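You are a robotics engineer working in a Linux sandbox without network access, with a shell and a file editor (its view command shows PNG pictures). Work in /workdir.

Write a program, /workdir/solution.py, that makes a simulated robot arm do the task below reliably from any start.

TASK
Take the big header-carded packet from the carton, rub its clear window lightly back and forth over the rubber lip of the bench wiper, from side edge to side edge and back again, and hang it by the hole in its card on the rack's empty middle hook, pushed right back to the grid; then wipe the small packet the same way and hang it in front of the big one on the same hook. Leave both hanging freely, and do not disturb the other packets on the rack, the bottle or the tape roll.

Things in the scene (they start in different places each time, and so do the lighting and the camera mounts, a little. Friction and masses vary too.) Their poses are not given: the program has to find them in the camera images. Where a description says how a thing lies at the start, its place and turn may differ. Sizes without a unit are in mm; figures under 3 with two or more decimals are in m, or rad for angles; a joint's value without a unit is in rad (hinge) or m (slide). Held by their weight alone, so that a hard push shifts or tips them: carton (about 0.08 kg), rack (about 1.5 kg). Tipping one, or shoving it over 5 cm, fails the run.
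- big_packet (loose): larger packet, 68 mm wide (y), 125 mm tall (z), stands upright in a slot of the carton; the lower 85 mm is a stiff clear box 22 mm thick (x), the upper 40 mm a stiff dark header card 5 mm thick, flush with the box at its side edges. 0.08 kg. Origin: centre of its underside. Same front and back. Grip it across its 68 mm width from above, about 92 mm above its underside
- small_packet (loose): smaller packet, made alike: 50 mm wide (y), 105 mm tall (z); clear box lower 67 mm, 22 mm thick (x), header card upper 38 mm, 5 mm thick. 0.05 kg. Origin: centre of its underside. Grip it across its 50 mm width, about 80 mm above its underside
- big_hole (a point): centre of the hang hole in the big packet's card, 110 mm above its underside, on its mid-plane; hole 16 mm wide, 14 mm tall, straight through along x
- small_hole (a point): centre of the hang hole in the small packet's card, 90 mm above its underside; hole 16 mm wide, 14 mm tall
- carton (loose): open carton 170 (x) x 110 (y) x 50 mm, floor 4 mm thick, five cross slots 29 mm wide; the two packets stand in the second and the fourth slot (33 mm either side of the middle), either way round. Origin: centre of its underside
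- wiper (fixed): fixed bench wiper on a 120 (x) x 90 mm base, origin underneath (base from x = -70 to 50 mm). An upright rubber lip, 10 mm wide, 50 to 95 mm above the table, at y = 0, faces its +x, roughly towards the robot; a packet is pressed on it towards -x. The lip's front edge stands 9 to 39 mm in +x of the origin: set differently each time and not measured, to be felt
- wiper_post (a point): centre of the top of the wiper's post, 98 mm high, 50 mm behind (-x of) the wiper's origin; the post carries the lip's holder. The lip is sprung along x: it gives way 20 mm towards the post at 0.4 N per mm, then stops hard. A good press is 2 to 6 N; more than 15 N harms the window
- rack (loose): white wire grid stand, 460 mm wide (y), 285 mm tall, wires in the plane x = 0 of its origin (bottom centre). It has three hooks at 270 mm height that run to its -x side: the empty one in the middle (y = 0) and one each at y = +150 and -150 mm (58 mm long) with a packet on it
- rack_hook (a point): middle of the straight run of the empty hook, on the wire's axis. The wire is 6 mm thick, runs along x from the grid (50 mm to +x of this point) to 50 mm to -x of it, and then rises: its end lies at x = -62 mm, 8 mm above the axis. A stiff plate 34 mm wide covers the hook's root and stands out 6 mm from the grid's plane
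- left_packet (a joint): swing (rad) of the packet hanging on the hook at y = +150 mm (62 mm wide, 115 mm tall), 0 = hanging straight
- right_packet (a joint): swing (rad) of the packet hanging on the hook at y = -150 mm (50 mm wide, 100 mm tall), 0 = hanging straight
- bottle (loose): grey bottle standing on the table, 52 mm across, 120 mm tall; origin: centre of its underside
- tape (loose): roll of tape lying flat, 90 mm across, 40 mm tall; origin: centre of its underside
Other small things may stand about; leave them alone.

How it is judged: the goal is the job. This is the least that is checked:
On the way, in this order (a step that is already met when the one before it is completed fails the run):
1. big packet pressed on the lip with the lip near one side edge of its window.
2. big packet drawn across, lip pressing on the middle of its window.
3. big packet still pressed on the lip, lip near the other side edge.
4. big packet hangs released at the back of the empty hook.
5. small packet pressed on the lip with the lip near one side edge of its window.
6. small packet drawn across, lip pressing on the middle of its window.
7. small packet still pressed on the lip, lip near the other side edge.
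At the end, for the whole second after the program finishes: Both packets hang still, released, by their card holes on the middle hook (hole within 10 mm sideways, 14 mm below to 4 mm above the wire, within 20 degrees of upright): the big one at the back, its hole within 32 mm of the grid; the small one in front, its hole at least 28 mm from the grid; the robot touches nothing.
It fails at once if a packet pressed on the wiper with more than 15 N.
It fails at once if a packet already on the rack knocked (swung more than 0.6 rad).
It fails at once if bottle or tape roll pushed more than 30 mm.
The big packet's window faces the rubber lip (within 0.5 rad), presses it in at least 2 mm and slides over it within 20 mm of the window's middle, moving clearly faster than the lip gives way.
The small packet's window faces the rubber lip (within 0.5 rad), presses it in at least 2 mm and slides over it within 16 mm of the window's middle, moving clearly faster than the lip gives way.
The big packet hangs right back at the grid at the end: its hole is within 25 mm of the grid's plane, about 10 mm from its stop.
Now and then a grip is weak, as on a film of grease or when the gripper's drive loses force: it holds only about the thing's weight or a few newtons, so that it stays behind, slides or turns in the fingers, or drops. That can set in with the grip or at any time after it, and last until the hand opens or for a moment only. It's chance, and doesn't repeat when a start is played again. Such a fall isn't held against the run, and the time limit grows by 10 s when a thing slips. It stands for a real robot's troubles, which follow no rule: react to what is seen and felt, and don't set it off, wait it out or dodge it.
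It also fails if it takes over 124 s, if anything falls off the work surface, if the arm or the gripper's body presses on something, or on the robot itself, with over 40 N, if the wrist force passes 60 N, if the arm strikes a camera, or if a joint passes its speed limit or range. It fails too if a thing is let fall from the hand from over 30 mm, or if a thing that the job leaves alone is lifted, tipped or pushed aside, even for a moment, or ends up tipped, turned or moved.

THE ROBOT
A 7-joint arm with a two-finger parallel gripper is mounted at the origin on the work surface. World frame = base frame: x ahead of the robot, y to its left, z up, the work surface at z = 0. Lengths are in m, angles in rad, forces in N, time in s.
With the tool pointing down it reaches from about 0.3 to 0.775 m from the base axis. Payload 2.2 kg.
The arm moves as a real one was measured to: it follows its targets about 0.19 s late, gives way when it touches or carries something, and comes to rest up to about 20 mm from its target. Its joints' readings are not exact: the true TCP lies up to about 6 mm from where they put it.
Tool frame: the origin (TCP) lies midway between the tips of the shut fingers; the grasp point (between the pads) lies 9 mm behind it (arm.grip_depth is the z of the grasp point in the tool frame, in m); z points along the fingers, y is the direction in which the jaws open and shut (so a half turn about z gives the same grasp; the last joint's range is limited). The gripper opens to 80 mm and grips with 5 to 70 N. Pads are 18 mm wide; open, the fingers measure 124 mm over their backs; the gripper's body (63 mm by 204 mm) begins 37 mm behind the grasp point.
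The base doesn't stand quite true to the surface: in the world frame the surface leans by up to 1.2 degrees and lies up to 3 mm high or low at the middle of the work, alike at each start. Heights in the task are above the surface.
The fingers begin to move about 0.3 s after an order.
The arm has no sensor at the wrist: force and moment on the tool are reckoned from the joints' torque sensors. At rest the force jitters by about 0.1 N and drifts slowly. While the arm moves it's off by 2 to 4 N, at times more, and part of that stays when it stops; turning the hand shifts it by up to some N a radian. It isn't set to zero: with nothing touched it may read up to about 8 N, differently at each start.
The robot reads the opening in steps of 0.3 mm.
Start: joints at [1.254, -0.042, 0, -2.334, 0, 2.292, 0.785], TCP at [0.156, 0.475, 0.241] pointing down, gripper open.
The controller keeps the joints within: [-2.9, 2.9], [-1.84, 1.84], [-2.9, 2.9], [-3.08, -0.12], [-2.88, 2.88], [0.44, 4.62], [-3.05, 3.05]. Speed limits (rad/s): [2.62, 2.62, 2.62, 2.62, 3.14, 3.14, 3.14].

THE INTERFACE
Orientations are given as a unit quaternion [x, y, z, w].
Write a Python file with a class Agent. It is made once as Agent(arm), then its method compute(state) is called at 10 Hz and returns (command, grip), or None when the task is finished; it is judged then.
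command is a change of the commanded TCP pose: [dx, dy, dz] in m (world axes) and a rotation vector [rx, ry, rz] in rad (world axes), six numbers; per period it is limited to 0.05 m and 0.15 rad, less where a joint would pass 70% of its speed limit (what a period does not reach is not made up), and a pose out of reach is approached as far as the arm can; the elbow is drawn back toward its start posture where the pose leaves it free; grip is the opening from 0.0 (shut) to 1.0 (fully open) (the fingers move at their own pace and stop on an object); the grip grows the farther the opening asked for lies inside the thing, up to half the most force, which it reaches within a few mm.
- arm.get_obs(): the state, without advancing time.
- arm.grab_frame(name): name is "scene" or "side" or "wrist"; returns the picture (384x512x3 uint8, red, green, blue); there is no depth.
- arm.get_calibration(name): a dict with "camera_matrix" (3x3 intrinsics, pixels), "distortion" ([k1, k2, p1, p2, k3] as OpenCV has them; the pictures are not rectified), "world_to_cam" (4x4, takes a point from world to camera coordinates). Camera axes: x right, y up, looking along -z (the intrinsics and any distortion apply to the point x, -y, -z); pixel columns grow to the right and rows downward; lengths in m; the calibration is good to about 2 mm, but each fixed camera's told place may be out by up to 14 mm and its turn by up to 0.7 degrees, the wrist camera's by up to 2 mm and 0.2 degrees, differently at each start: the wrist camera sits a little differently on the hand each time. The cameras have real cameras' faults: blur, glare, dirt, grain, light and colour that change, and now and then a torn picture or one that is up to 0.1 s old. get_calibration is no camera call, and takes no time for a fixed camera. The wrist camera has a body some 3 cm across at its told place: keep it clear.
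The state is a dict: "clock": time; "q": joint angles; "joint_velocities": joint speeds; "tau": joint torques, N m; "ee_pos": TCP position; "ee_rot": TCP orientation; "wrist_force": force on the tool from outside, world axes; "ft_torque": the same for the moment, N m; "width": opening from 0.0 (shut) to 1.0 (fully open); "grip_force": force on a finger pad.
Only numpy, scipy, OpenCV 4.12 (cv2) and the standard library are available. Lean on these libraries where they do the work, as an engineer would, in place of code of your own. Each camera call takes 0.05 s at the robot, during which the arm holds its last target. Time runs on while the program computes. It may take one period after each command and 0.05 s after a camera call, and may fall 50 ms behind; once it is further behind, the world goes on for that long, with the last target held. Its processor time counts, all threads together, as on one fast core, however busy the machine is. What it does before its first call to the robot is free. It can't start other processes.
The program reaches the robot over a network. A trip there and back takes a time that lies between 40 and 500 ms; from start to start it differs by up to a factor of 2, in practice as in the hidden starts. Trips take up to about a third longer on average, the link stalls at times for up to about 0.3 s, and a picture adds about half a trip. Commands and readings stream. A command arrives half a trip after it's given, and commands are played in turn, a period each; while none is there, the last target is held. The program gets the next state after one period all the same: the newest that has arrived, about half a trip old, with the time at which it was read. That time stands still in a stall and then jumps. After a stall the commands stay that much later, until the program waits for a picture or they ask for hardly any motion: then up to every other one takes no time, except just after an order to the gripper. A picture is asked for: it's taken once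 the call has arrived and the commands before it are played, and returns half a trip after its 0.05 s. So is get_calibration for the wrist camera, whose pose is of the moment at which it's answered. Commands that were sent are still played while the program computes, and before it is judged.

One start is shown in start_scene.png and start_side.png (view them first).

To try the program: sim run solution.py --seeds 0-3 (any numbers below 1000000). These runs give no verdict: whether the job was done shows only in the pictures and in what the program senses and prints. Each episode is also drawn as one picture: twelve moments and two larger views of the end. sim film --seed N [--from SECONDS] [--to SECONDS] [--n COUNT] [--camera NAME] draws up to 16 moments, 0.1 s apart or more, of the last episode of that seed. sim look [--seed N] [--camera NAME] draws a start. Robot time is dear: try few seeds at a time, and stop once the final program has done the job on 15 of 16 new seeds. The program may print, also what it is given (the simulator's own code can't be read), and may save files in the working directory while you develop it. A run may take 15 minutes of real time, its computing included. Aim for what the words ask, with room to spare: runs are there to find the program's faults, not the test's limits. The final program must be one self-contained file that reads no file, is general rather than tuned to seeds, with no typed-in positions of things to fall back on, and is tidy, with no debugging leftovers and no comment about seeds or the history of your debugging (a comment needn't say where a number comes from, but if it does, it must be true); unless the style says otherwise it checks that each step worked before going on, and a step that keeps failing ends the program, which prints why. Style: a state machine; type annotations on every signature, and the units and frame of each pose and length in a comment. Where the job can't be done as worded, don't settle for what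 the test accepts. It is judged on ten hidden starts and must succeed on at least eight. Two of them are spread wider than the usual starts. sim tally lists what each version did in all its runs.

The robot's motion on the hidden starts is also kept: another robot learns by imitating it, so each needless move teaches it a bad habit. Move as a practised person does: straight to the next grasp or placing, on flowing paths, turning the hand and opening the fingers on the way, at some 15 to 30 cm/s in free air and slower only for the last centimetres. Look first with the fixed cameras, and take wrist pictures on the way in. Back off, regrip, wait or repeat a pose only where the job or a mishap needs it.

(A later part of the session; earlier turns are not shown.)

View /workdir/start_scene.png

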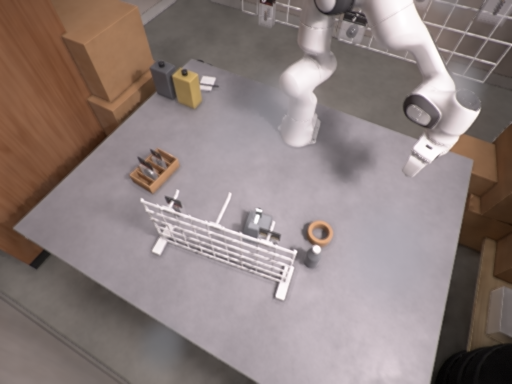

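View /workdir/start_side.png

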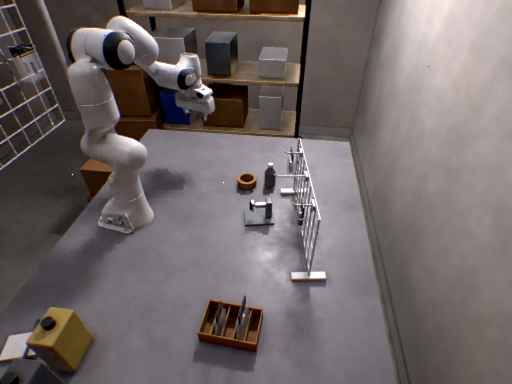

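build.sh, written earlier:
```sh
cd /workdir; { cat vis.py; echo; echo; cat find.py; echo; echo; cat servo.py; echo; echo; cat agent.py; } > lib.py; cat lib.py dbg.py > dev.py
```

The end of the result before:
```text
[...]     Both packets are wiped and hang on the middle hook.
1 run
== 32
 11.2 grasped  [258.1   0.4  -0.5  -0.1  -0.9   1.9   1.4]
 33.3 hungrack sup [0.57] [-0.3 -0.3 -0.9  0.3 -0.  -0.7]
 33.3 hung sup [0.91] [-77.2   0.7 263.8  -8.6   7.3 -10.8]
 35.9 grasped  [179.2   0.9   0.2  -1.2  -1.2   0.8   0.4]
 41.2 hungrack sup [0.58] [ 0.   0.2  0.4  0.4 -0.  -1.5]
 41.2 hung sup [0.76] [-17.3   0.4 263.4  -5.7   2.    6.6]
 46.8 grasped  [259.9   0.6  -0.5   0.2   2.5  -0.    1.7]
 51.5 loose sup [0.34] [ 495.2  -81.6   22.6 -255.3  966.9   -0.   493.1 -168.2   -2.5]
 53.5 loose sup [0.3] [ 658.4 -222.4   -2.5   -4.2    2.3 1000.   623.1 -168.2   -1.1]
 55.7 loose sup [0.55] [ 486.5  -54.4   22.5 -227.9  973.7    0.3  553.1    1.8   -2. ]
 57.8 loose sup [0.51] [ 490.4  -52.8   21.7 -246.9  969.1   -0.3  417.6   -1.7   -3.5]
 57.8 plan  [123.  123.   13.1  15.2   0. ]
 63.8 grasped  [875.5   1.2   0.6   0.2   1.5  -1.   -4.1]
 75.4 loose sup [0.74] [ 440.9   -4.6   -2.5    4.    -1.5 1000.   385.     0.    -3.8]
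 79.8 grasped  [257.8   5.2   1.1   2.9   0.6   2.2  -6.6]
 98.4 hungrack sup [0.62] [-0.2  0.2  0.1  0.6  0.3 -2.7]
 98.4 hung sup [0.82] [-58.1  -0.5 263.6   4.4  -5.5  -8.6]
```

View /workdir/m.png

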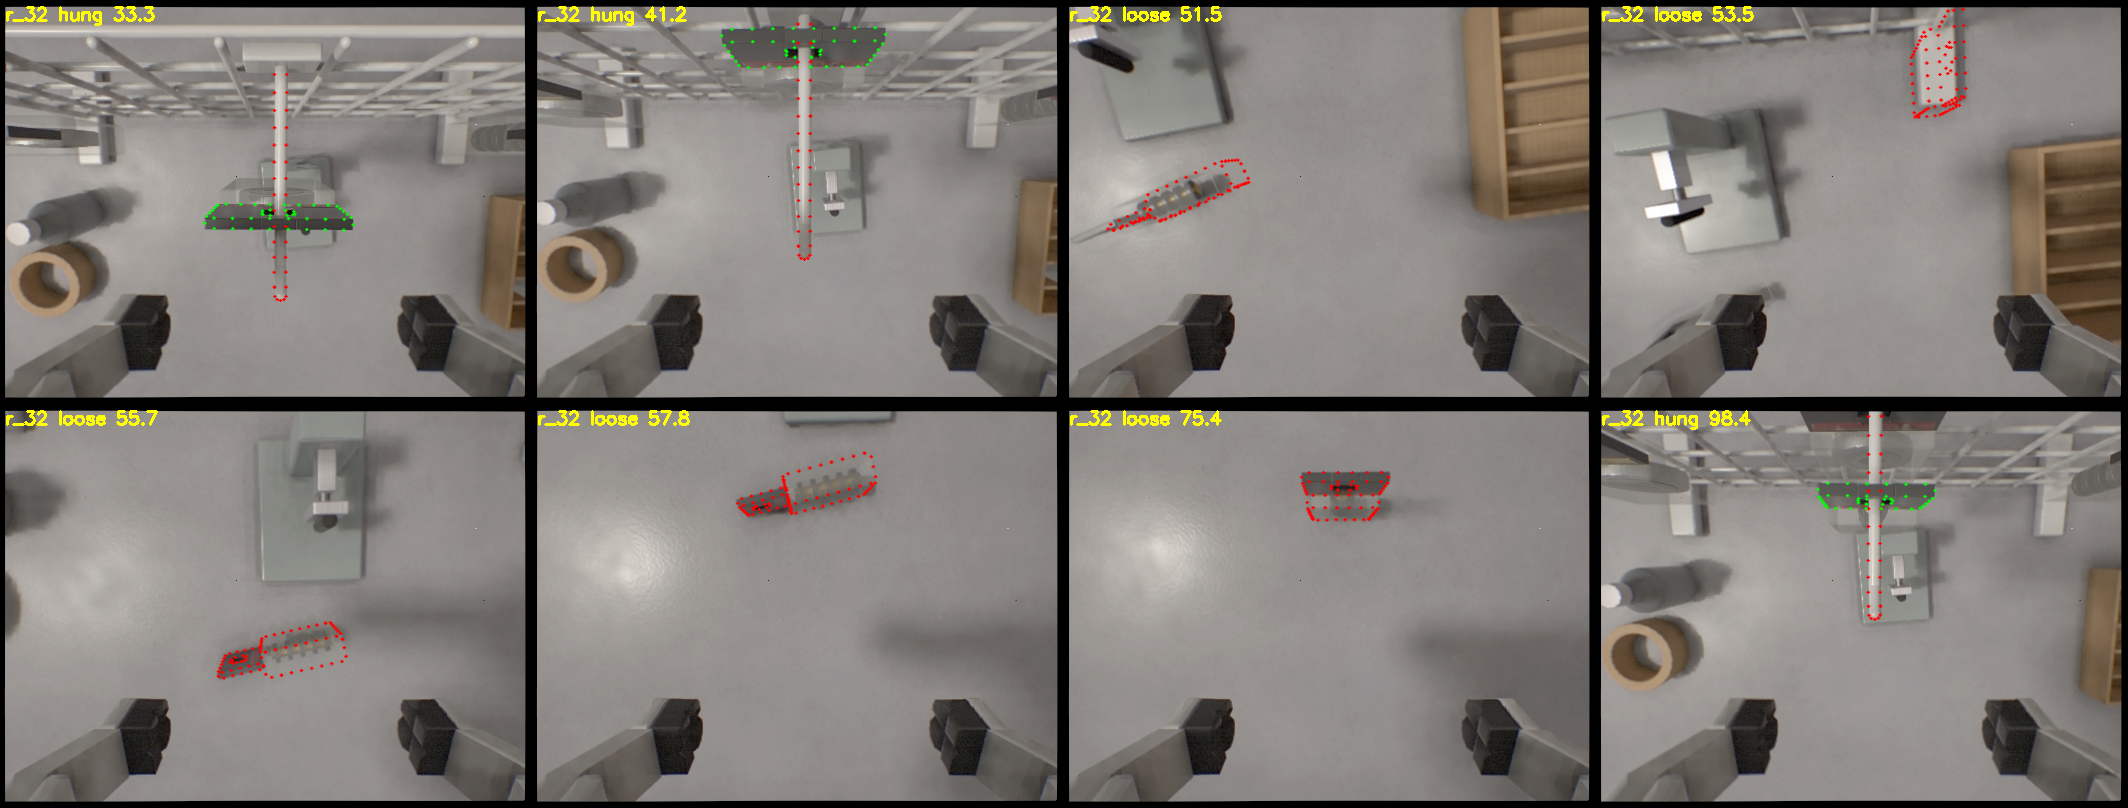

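```bash
cd /workdir && sh build.sh && md5sum solution.py && awk 'length>130{print FNR": "length}' solution.py; sim run solution.py --seeds 100-103
```

```text
1dd56df28720af4c88f3f2880ff8a141  solution.py
seed 100: ran (56.59 s, 1.58 s of it while the program computed)
  peaks (forces smoothed over 0.04 s; joint_speed as a share of its limit): {'wrist_N': 5.53, 'joint_speed': 0.54}
  printed:
    6.9 s, big packet, find the wiper: the grip has weakened to 2 N
    7.5 s, big packet, set the packet down for a new grip: it slipped out of the fingers
    21.0 s, big packet, rub the packet over the lip: done, with the lip pushed in by 9 mm
    32.9 s, big packet, see the packet hang: done, 17 mm from the grid
    45.6 s, small packet, rub the packet over the lip: done, with the lip pushed in by 8 mm
    55.1 s, small packet, see the packet hang: done, 58 mm from the grid
    Both packets are wiped and hang on the middle hook.
seed 101: ran (53.08 s, 1.29 s of it while the program computed)
  peaks (forces smoothed over 0.04 s; joint_speed as a share of its limit): {'wrist_N': 4.26, 'joint_speed': 0.36}
  printed:
    16.7 s, big packet, rub the packet over the lip: done, with the lip pushed in by 9 mm
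    28.5 s, big packet, see the packet hang: done, 18 mm from the grid
    41.7 s, small packet, rub the packet over the lip: done, with the lip pushed in by 7 mm
    51.6 s, small packet, see the packet hang: done, 58 mm from the grid
    Both packets are wiped and hang on the middle hook.
seed 102: ran (55.98 s, 2.35 s of it while the program computed)
  peaks (forces smoothed over 0.04 s; joint_speed as a share of its limit): {'wrist_N': 4.76, 'joint_speed': 0.42}
  printed:
    18.2 s, big packet, rub the packet over the lip: done, with the lip pushed in by 6 mm
    30.5 s, big packet, see the packet hang: done, 19 mm from the grid
    44.2 s, small packet, rub the packet over the lip: done, with the lip pushed in by 8 mm
    54.5 s, small packet, see the packet hang: done, 59 mm from the grid
    Both packets are wiped and hang on the middle hook.
seed 103: ran (55.85 s, 1.27 s of it while the program computed)
  peaks (forces smoothed over 0.04 s; joint_speed as a share of its limit): {'wrist_N': 4.57, 'joint_speed': 0.35}
  printed:
    17.9 s, big packet, rub the packet over the lip: done, with the lip pushed in by 9 mm
    29.8 s, big packet, see the packet hang: done, 17 mm from the grid
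    44.3 s, small packet, rub the packet over the lip: done, with the lip pushed in by 6 mm
    54.4 s, small packet, see the packet hang: done, 58 mm from the grid
    Both packets are wiped and hang on the middle hook.
seed 100 drawn, picture: /workdir/pics/film_81_100.png
seed 101 drawn, picture: /workdir/pics/film_81_101.png
seed 102 drawn, picture: /workdir/pics/film_81_102.png
seed 103 drawn, picture: /workdir/pics/film_81_103.png
4 run
```

View /workdir/pics/film_81_100.png

```bash
cd /workdir && sim film --seed 102 --from 13.5 --to 19.5 --n 16 --camera wrist; sim tally | tail -3
```

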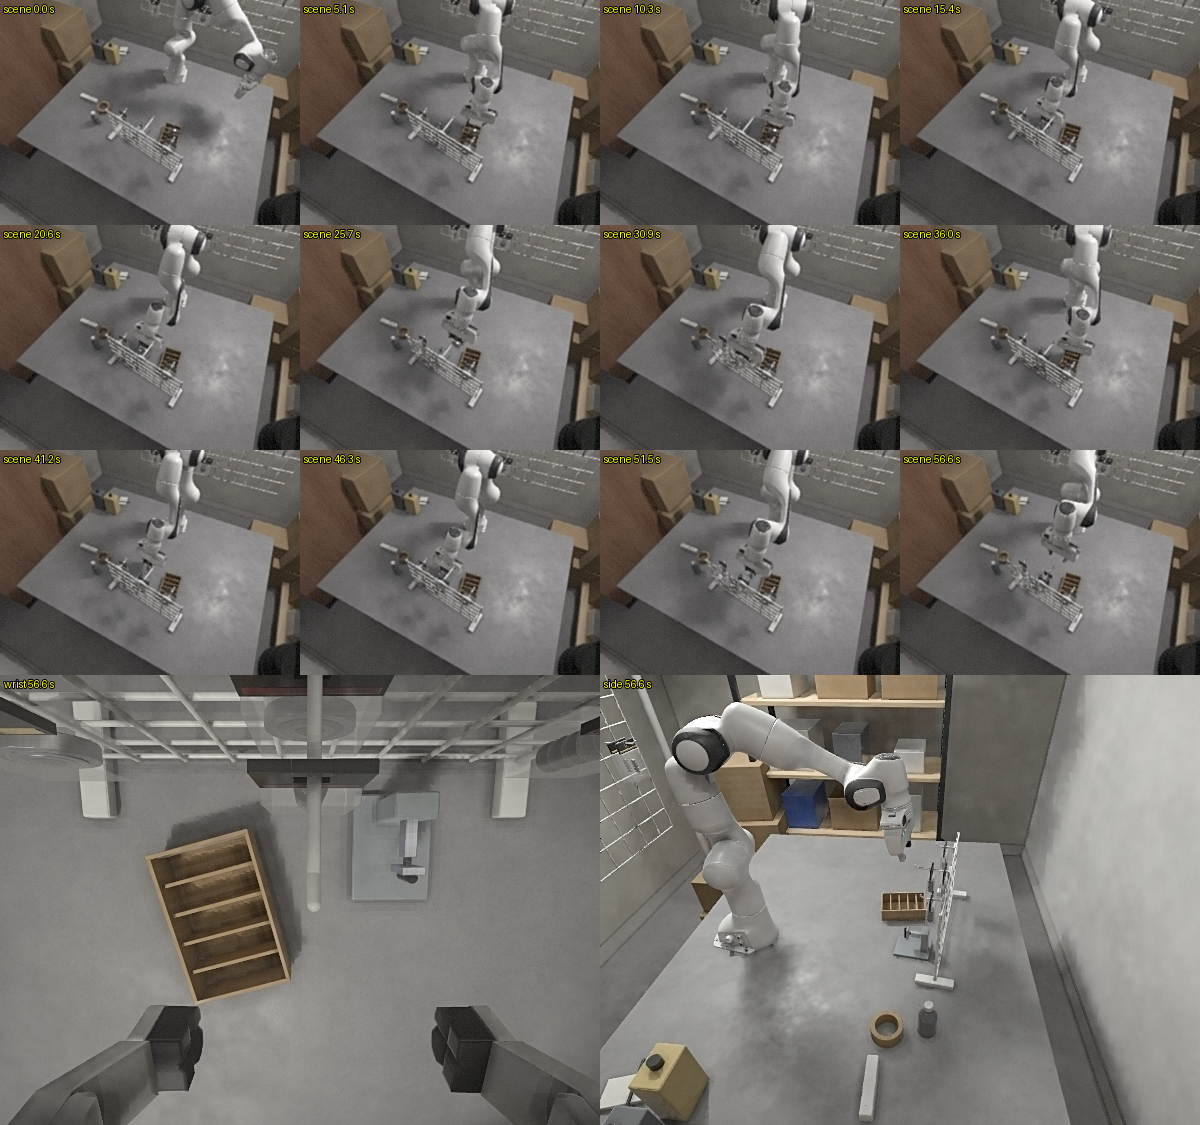

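```text
picture: /workdir/pics/part_15_102.png
version 17, fb.py: 1 runs, on seeds 36; peak wrist force 11 N, highest fall 118 mm, largest shift of a thing to be left alone 1 mm
version 18, fa.py: 1 runs, on seeds 32; peak wrist force 7 N, highest fall 92 mm, largest shift of a thing to be left alone 0 mm
version 19, solution.py as it stands: 4 runs, on seeds 100-103; peak wrist force 6 N, highest fall 1 mm, largest shift of a thing to be left alone 0 mm
```

View /workdir/pics/part_15_102.png

```bash
cd /workdir && sim run solution.py --seeds 104-109 | grep -v -e printed -e drawn
```

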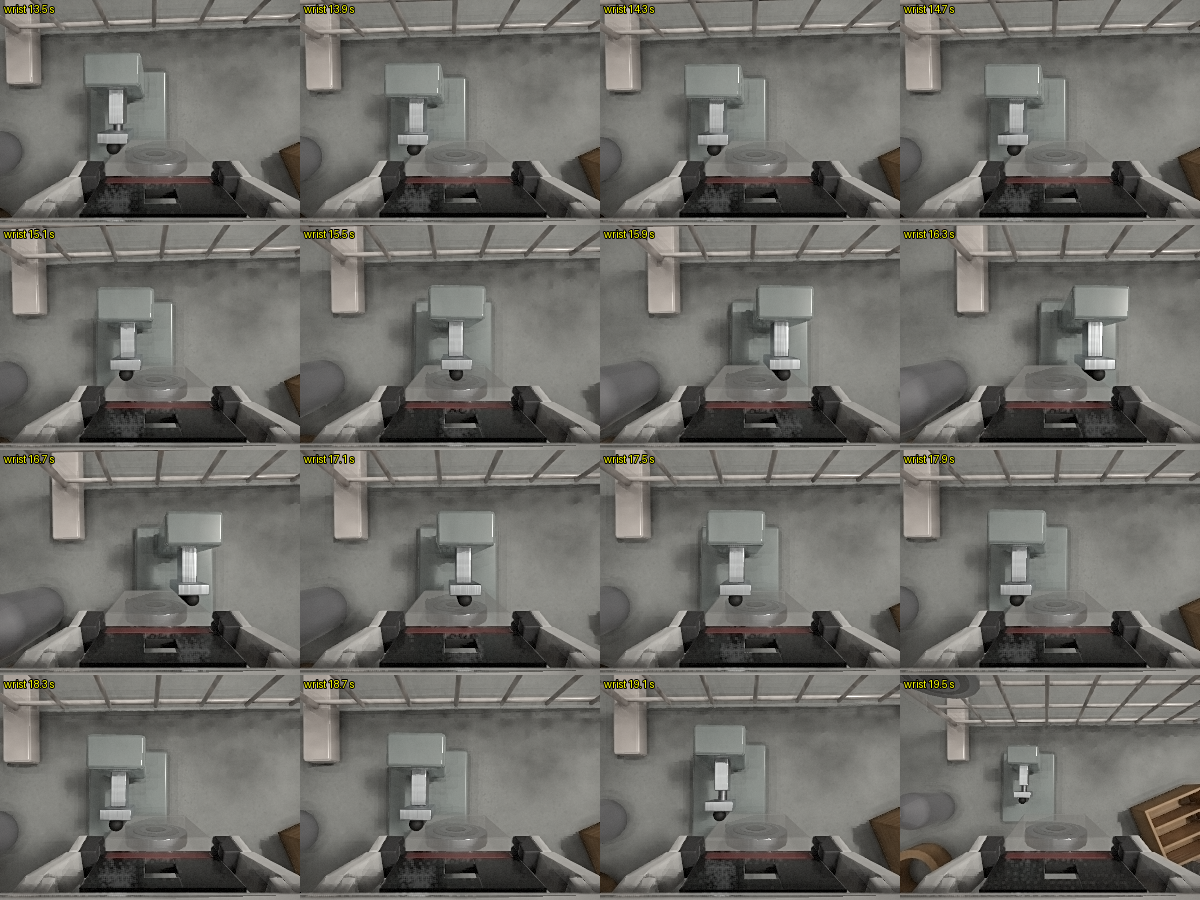

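```text
seed 104: ran (58.84 s, 1.29 s of it while the program computed)
  peaks (forces smoothed over 0.04 s; joint_speed as a share of its limit): {'wrist_N': 5.22, 'joint_speed': 0.32}
    19.4 s, big packet, rub the packet over the lip: done, with the lip pushed in by 8 mm
    31.6 s, big packet, see the packet hang: done, 16 mm from the grid
    47.2 s, small packet, rub the packet over the lip: done, with the lip pushed in by 9 mm
    57.4 s, small packet, see the packet hang: done, 58 mm from the grid
    Both packets are wiped and hang on the middle hook.
seed 105: ran (51.03 s, 1.5 s of it while the program computed)
  peaks (forces smoothed over 0.04 s; joint_speed as a share of its limit): {'wrist_N': 4.59, 'joint_speed': 0.46}
    15.3 s, big packet, rub the packet over the lip: done, with the lip pushed in by 7 mm
    27.0 s, big packet, see the packet hang: done, 17 mm from the grid
    40.1 s, small packet, rub the packet over the lip: done, with the lip pushed in by 8 mm
    49.6 s, small packet, see the packet hang: done, 58 mm from the grid
    Both packets are wiped and hang on the middle hook.
seed 106: ran (57.25 s, 1.49 s of it while the program computed)
  peaks (forces smoothed over 0.04 s; joint_speed as a share of its limit): {'wrist_N': 4.6, 'joint_speed': 0.37}
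    18.1 s, big packet, rub the packet over the lip: done, with the lip pushed in by 8 mm
    30.8 s, big packet, see the packet hang: done, 17 mm from the grid
    45.3 s, small packet, rub the packet over the lip: done, with the lip pushed in by 8 mm
    55.7 s, small packet, see the packet hang: done, 58 mm from the grid
    Both packets are wiped and hang on the middle hook.
seed 107: ran (58.5 s, 2.04 s of it while the program computed)
  peaks (forces smoothed over 0.04 s; joint_speed as a share of its limit): {'wrist_N': 4.34, 'joint_speed': 0.41}
    19.1 s, big packet, rub the packet over the lip: done, with the lip pushed in by 8 mm
    31.6 s, big packet, see the packet hang: done, 17 mm from the grid
    46.6 s, small packet, rub the packet over the lip: done, with the lip pushed in by 7 mm
    57.0 s, small packet, see the packet hang: done, 58 mm from the grid
    Both packets are wiped and hang on the middle hook.
seed 108: ran (73.44 s, 2.42 s of it while the program computed)
  peaks (forces smoothed over 0.04 s; joint_speed as a share of its limit): {'wrist_N': 5.31, 'joint_speed': 0.31}
    10.1 s, big packet, find the wiper: the grip has weakened to 16 N
    33.3 s, big packet, rub the packet over the lip: done, with the lip pushed in by 9 mm
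    45.5 s, big packet, see the packet hang: done, 18 mm from the grid
    61.7 s, small packet, rub the packet over the lip: done, with the lip pushed in by 8 mm
    71.9 s, small packet, see the packet hang: done, 58 mm from the grid
    Both packets are wiped and hang on the middle hook.
seed 109: ran (50.83 s, 1.89 s of it while the program computed)
  peaks (forces smoothed over 0.04 s; joint_speed as a share of its limit): {'wrist_N': 4.46, 'joint_speed': 0.37}
    14.9 s, big packet, rub the packet over the lip: done, with the lip pushed in by 9 mm
    26.7 s, big packet, see the packet hang: done, 17 mm from the grid
    39.4 s, small packet, rub the packet over the lip: done, with the lip pushed in by 8 mm
    49.4 s, small packet, see the packet hang: done, 59 mm from the grid
    Both packets are wiped and hang on the middle hook.
6 run
```

```bash
cd /workdir && sim run solution.py --seeds 110-115 | grep -v -e printed -e drawn; sim tally; python3 - <<'E'
import cv2,glob,numpy as np
T=[]
for s in range(100,116):
    im=cv2.imread(sorted(glob.glob(f'pics/film_*_{s}.png'))[-1]);t=cv2.resize(im[675:,:600],(480,360));cv2.putText(t,str(s),(400,345),0,.8,(0,255,255),2);T.append(t)
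cv2.imwrite('m.png',np.vstack([np.hstack(T[4*r:4*r+4]) for r in range(4)]))
E
```

View /workdir/m.png

```text
seed 110: ran (66.93 s, 1.43 s of it while the program computed)
  peaks (forces smoothed over 0.04 s; joint_speed as a share of its limit): {'wrist_N': 5.05, 'joint_speed': 0.3}
    9.9 s, big packet, find the wiper: the grip has weakened to 8 N
    11.0 s, big packet, set the packet down for a new grip: it slipped out of the fingers
    26.1 s, big packet, rub the packet over the lip: done, with the lip pushed in by 9 mm
    38.9 s, big packet, see the packet hang: done, 16 mm from the grid
    55.0 s, small packet, rub the packet over the lip: done, with the lip pushed in by 9 mm
    65.4 s, small packet, see the packet hang: done, 58 mm from the grid
    Both packets are wiped and hang on the middle hook.
seed 111: ran (96.07 s, 3.94 s of it while the program computed)
  peaks (forces smoothed over 0.04 s; joint_speed as a share of its limit): {'wrist_N': 4.53, 'joint_speed': 0.64}
    12.3 s, big packet, find the wiper: the wiper is not to be seen
    20.1 s, big packet, rub the packet over the lip: done, with the lip pushed in by 7 mm
    32.3 s, big packet, see the packet hang: done, 17 mm from the grid
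    38.0 s, small packet, find the wiper: the grip has weakened to 7 N
    50.8 s, small packet, find the wiper: the grip has weakened to 1 N
    51.4 s, small packet, set the packet down for a new grip: it slipped out of the fingers
    65.1 s, small packet, rub the packet over the lip: done, with the lip pushed in by 5 mm
    68.9 s, small packet, find the hook: it slid or turned in the fingers
    94.6 s, small packet, see the packet hang: done, 59 mm from the grid
    Both packets are wiped and hang on the middle hook.
seed 112: ran (54.03 s, 1.61 s of it while the program computed)
  peaks (forces smoothed over 0.04 s; joint_speed as a share of its limit): {'wrist_N': 4.34, 'joint_speed': 0.37}
    16.9 s, big packet, rub the packet over the lip: done, with the lip pushed in by 8 mm
    28.8 s, big packet, see the packet hang: done, 17 mm from the grid
    42.6 s, small packet, rub the packet over the lip: done, with the lip pushed in by 8 mm
    52.6 s, small packet, see the packet hang: done, 59 mm from the grid
    Both packets are wiped and hang on the middle hook.
seed 113: ran (54.24 s, 1.61 s of it while the program computed)
  peaks (forces smoothed over 0.04 s; joint_speed as a share of its limit): {'wrist_N': 4.63, 'joint_speed': 0.34}
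    17.3 s, big packet, rub the packet over the lip: done, with the lip pushed in by 8 mm
    28.8 s, big packet, see the packet hang: done, 17 mm from the grid
    42.9 s, small packet, rub the packet over the lip: done, with the lip pushed in by 8 mm
    52.8 s, small packet, see the packet hang: done, 58 mm from the grid
    Both packets are wiped and hang on the middle hook.
seed 114: ran (69.79 s, 2.05 s of it while the program computed)
  peaks (forces smoothed over 0.04 s; joint_speed as a share of its limit): {'wrist_N': 5.22, 'joint_speed': 0.44}
    9.2 s, big packet, find the wiper: the grip has weakened to 12 N
    31.1 s, big packet, rub the packet over the lip: done, with the lip pushed in by 7 mm
    43.2 s, big packet, see the packet hang: done, 17 mm from the grid
    58.1 s, small packet, rub the packet over the lip: done, with the lip pushed in by 6 mm
    68.3 s, small packet, see the packet hang: done, 58 mm from the grid
    Both packets are wiped and hang on the middle hook.
seed 115: ran (55.11 s, 1.73 s of it while the program computed)
  peaks (forces smoothed over 0.04 s; joint_speed as a share of its limit): {'wrist_N': 4.73, 'joint_speed': 0.3}
    17.8 s, big packet, rub the packet over the lip: done, with the lip pushed in by 9 mm
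    29.7 s, big packet, see the packet hang: done, 17 mm from the grid
    44.0 s, small packet, rub the packet over the lip: done, with the lip pushed in by 8 mm
    53.6 s, small packet, see the packet hang: done, 57 mm from the grid
    Both packets are wiped and hang on the middle hook.
6 run
versions 1-7: 60 runs
version 8, dev.py: 4 runs, on seeds 2,25,28,30; peak wrist force 17 N, highest fall 59 mm, largest shift of a thing to be left alone 18 mm
version 9, dev.py: 4 runs, on seeds 2,13,25,28; peak wrist force 5 N, highest fall 1 mm, largest shift of a thing to be left alone 0 mm
version 10, fa.py: 1 runs, on seeds 32; peak wrist force 38 N, highest fall 97 mm, largest shift of a thing to be left alone 1 mm
version 11, fb.py: 1 runs, on seeds 33; peak wrist force 7 N, highest fall 12 mm, largest shift of a thing to be left alone 0 mm
version 12, fa.py: 1 runs, on seeds 32; peak wrist force 42 N, highest fall 98 mm, largest shift of a thing to be left alone 7 mm
version 13, fb.py: 1 runs, on seeds 33; peak wrist force 5 N, highest fall 4 mm, largest shift of a thing to be left alone 0 mm
version 14, fa.py: 1 runs, on seeds 32; peak wrist force 14 N, highest fall 115 mm, largest shift of a thing to be left alone 0 mm
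version 15, fb.py: 1 runs, on seeds 34; peak wrist force 26 N, highest fall 68 mm, largest shift of a thing to be left alone 0 mm
version 16, fa.py: 1 runs, on seeds 35; peak wrist force 1 N, highest fall 112 mm, largest shift of a thing to be left alone 0 mm
version 17, fb.py: 1 runs, on seeds 36; peak wrist force 11 N, highest fall 118 mm, largest shift of a thing to be left alone 1 mm
version 18, fa.py: 1 runs, on seeds 32; peak wrist force 7 N, highest fall 92 mm, largest shift of a thing to be left alone 0 mm
version 19, solution.py as it stands: 16 runs, on seeds 100-115; peak wrist force 6 N, highest fall 1 mm, largest shift of a thing to be left alone 1 mm
```

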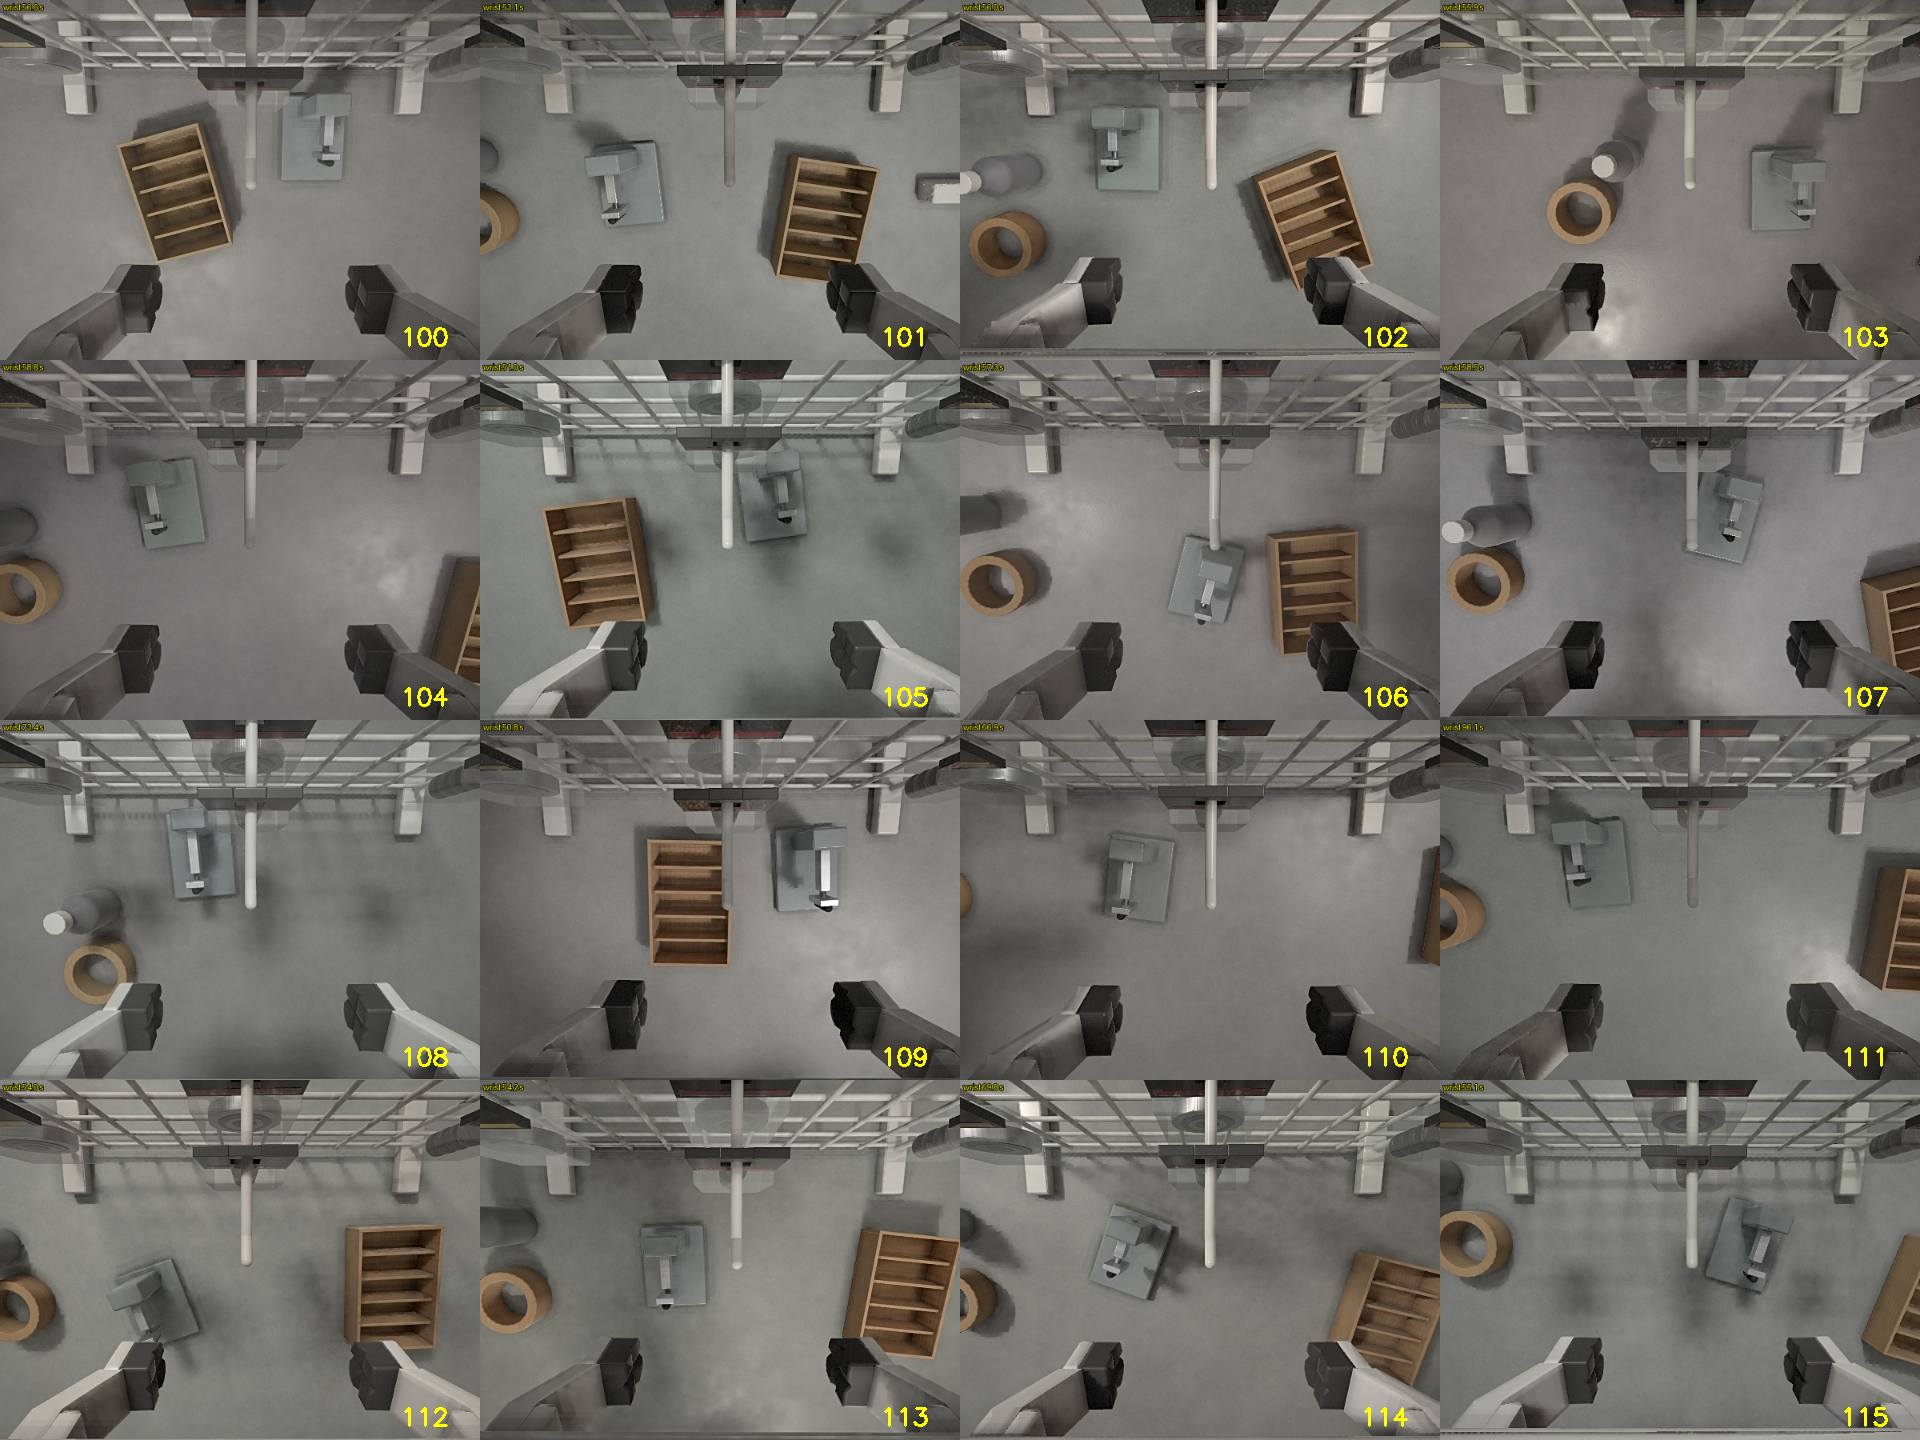

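```bash
cd /workdir && sim film --seed 111 --from 60.5 --to 69 --n 16 --camera wrist; sim film --seed 111 --from 9 --to 16 --n 8 --camera wrist
```

View /workdir/pics/part_16_111.png

View /workdir/pics/part_17_111.png

```text
picture: /workdir/pics/part_16_111.png
picture: /workdir/pics/part_17_111.png
```

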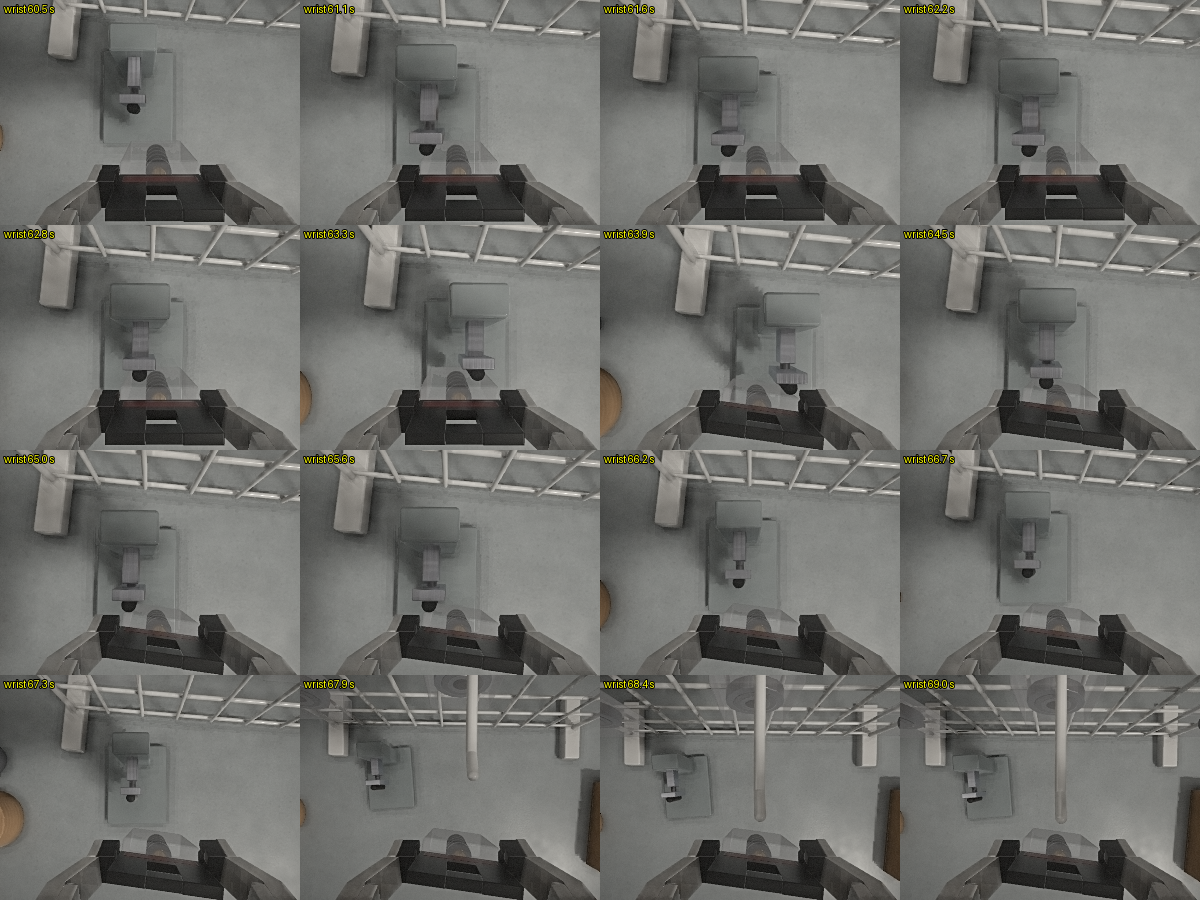

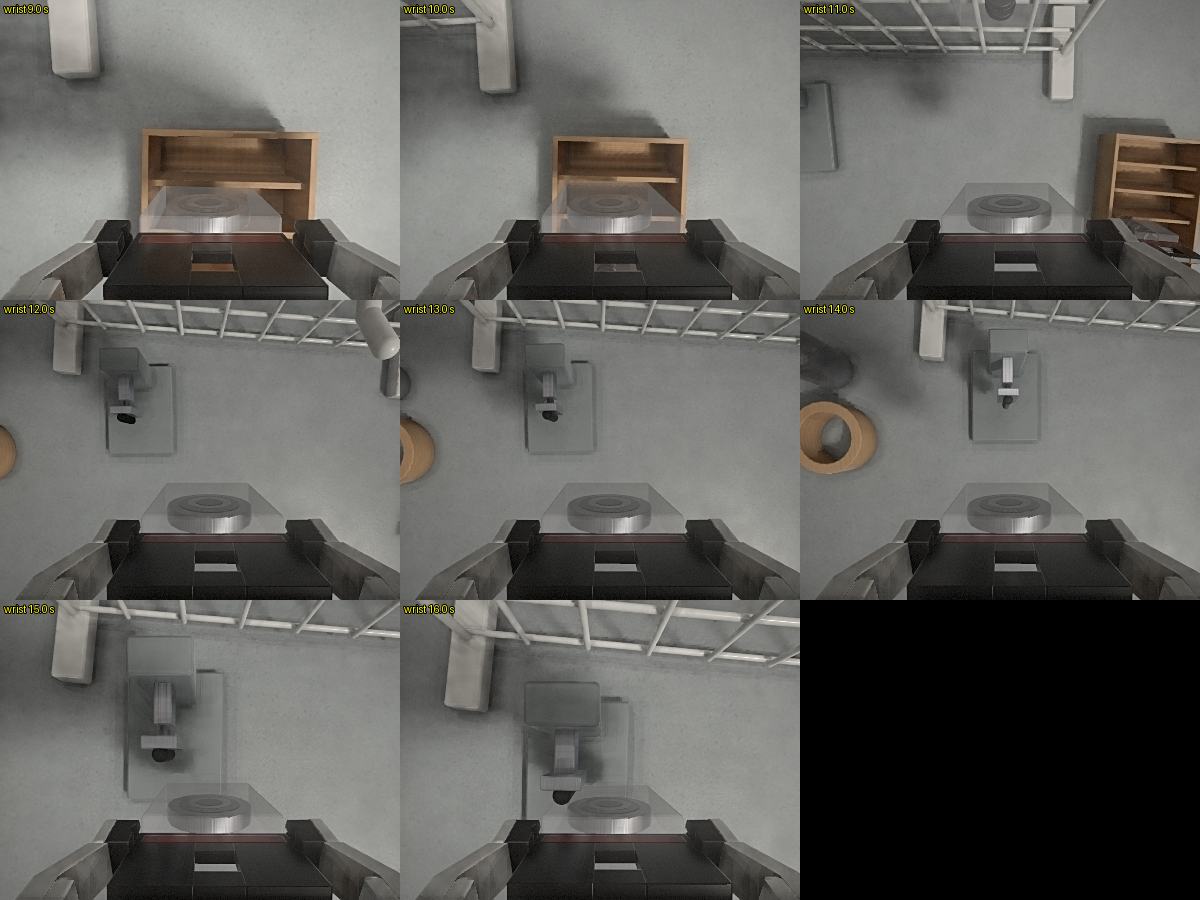

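```bash
cd /workdir && md5sum solution.py && grep -n -i -E "seed|debug|DBG|open\(|pickle|TODO:" solution.py; head -22 solution.py
```

```text
1dd56df28720af4c88f3f2880ff8a141  solution.py
"""Takes two packets from a carton, rubs each one's window over a bench wiper and hangs them on a rack's middle hook.

The fixed cameras give the rough layout. The wrist camera, by fitting outlines to edges, gives each thing's exact pose, the
packet's pose in the fingers and how far the wiper's lip is pushed in. Agent is the state machine; Servo moves the arm.

Lengths are in m, angles in rad, speeds in m/s and forces in N, unless a comment says mm or px. A "world pose" is in the
robot's base frame; in "a @ shift(...)" the shift is in a's own frame, and in "shift(...) @ a" it is in the world's.
"""
from __future__ import annotations
from collections import Counter
from copy import copy
from dataclasses import dataclass, field
from enum import Enum
from itertools import chain, product
from typing import Any, Callable, Generator, Iterator, Optional, Sequence

import cv2
import numpy as np
from scipy import ndimage
from scipy.spatial.transform import Rotation, Slerp

Array = np.ndarray
```

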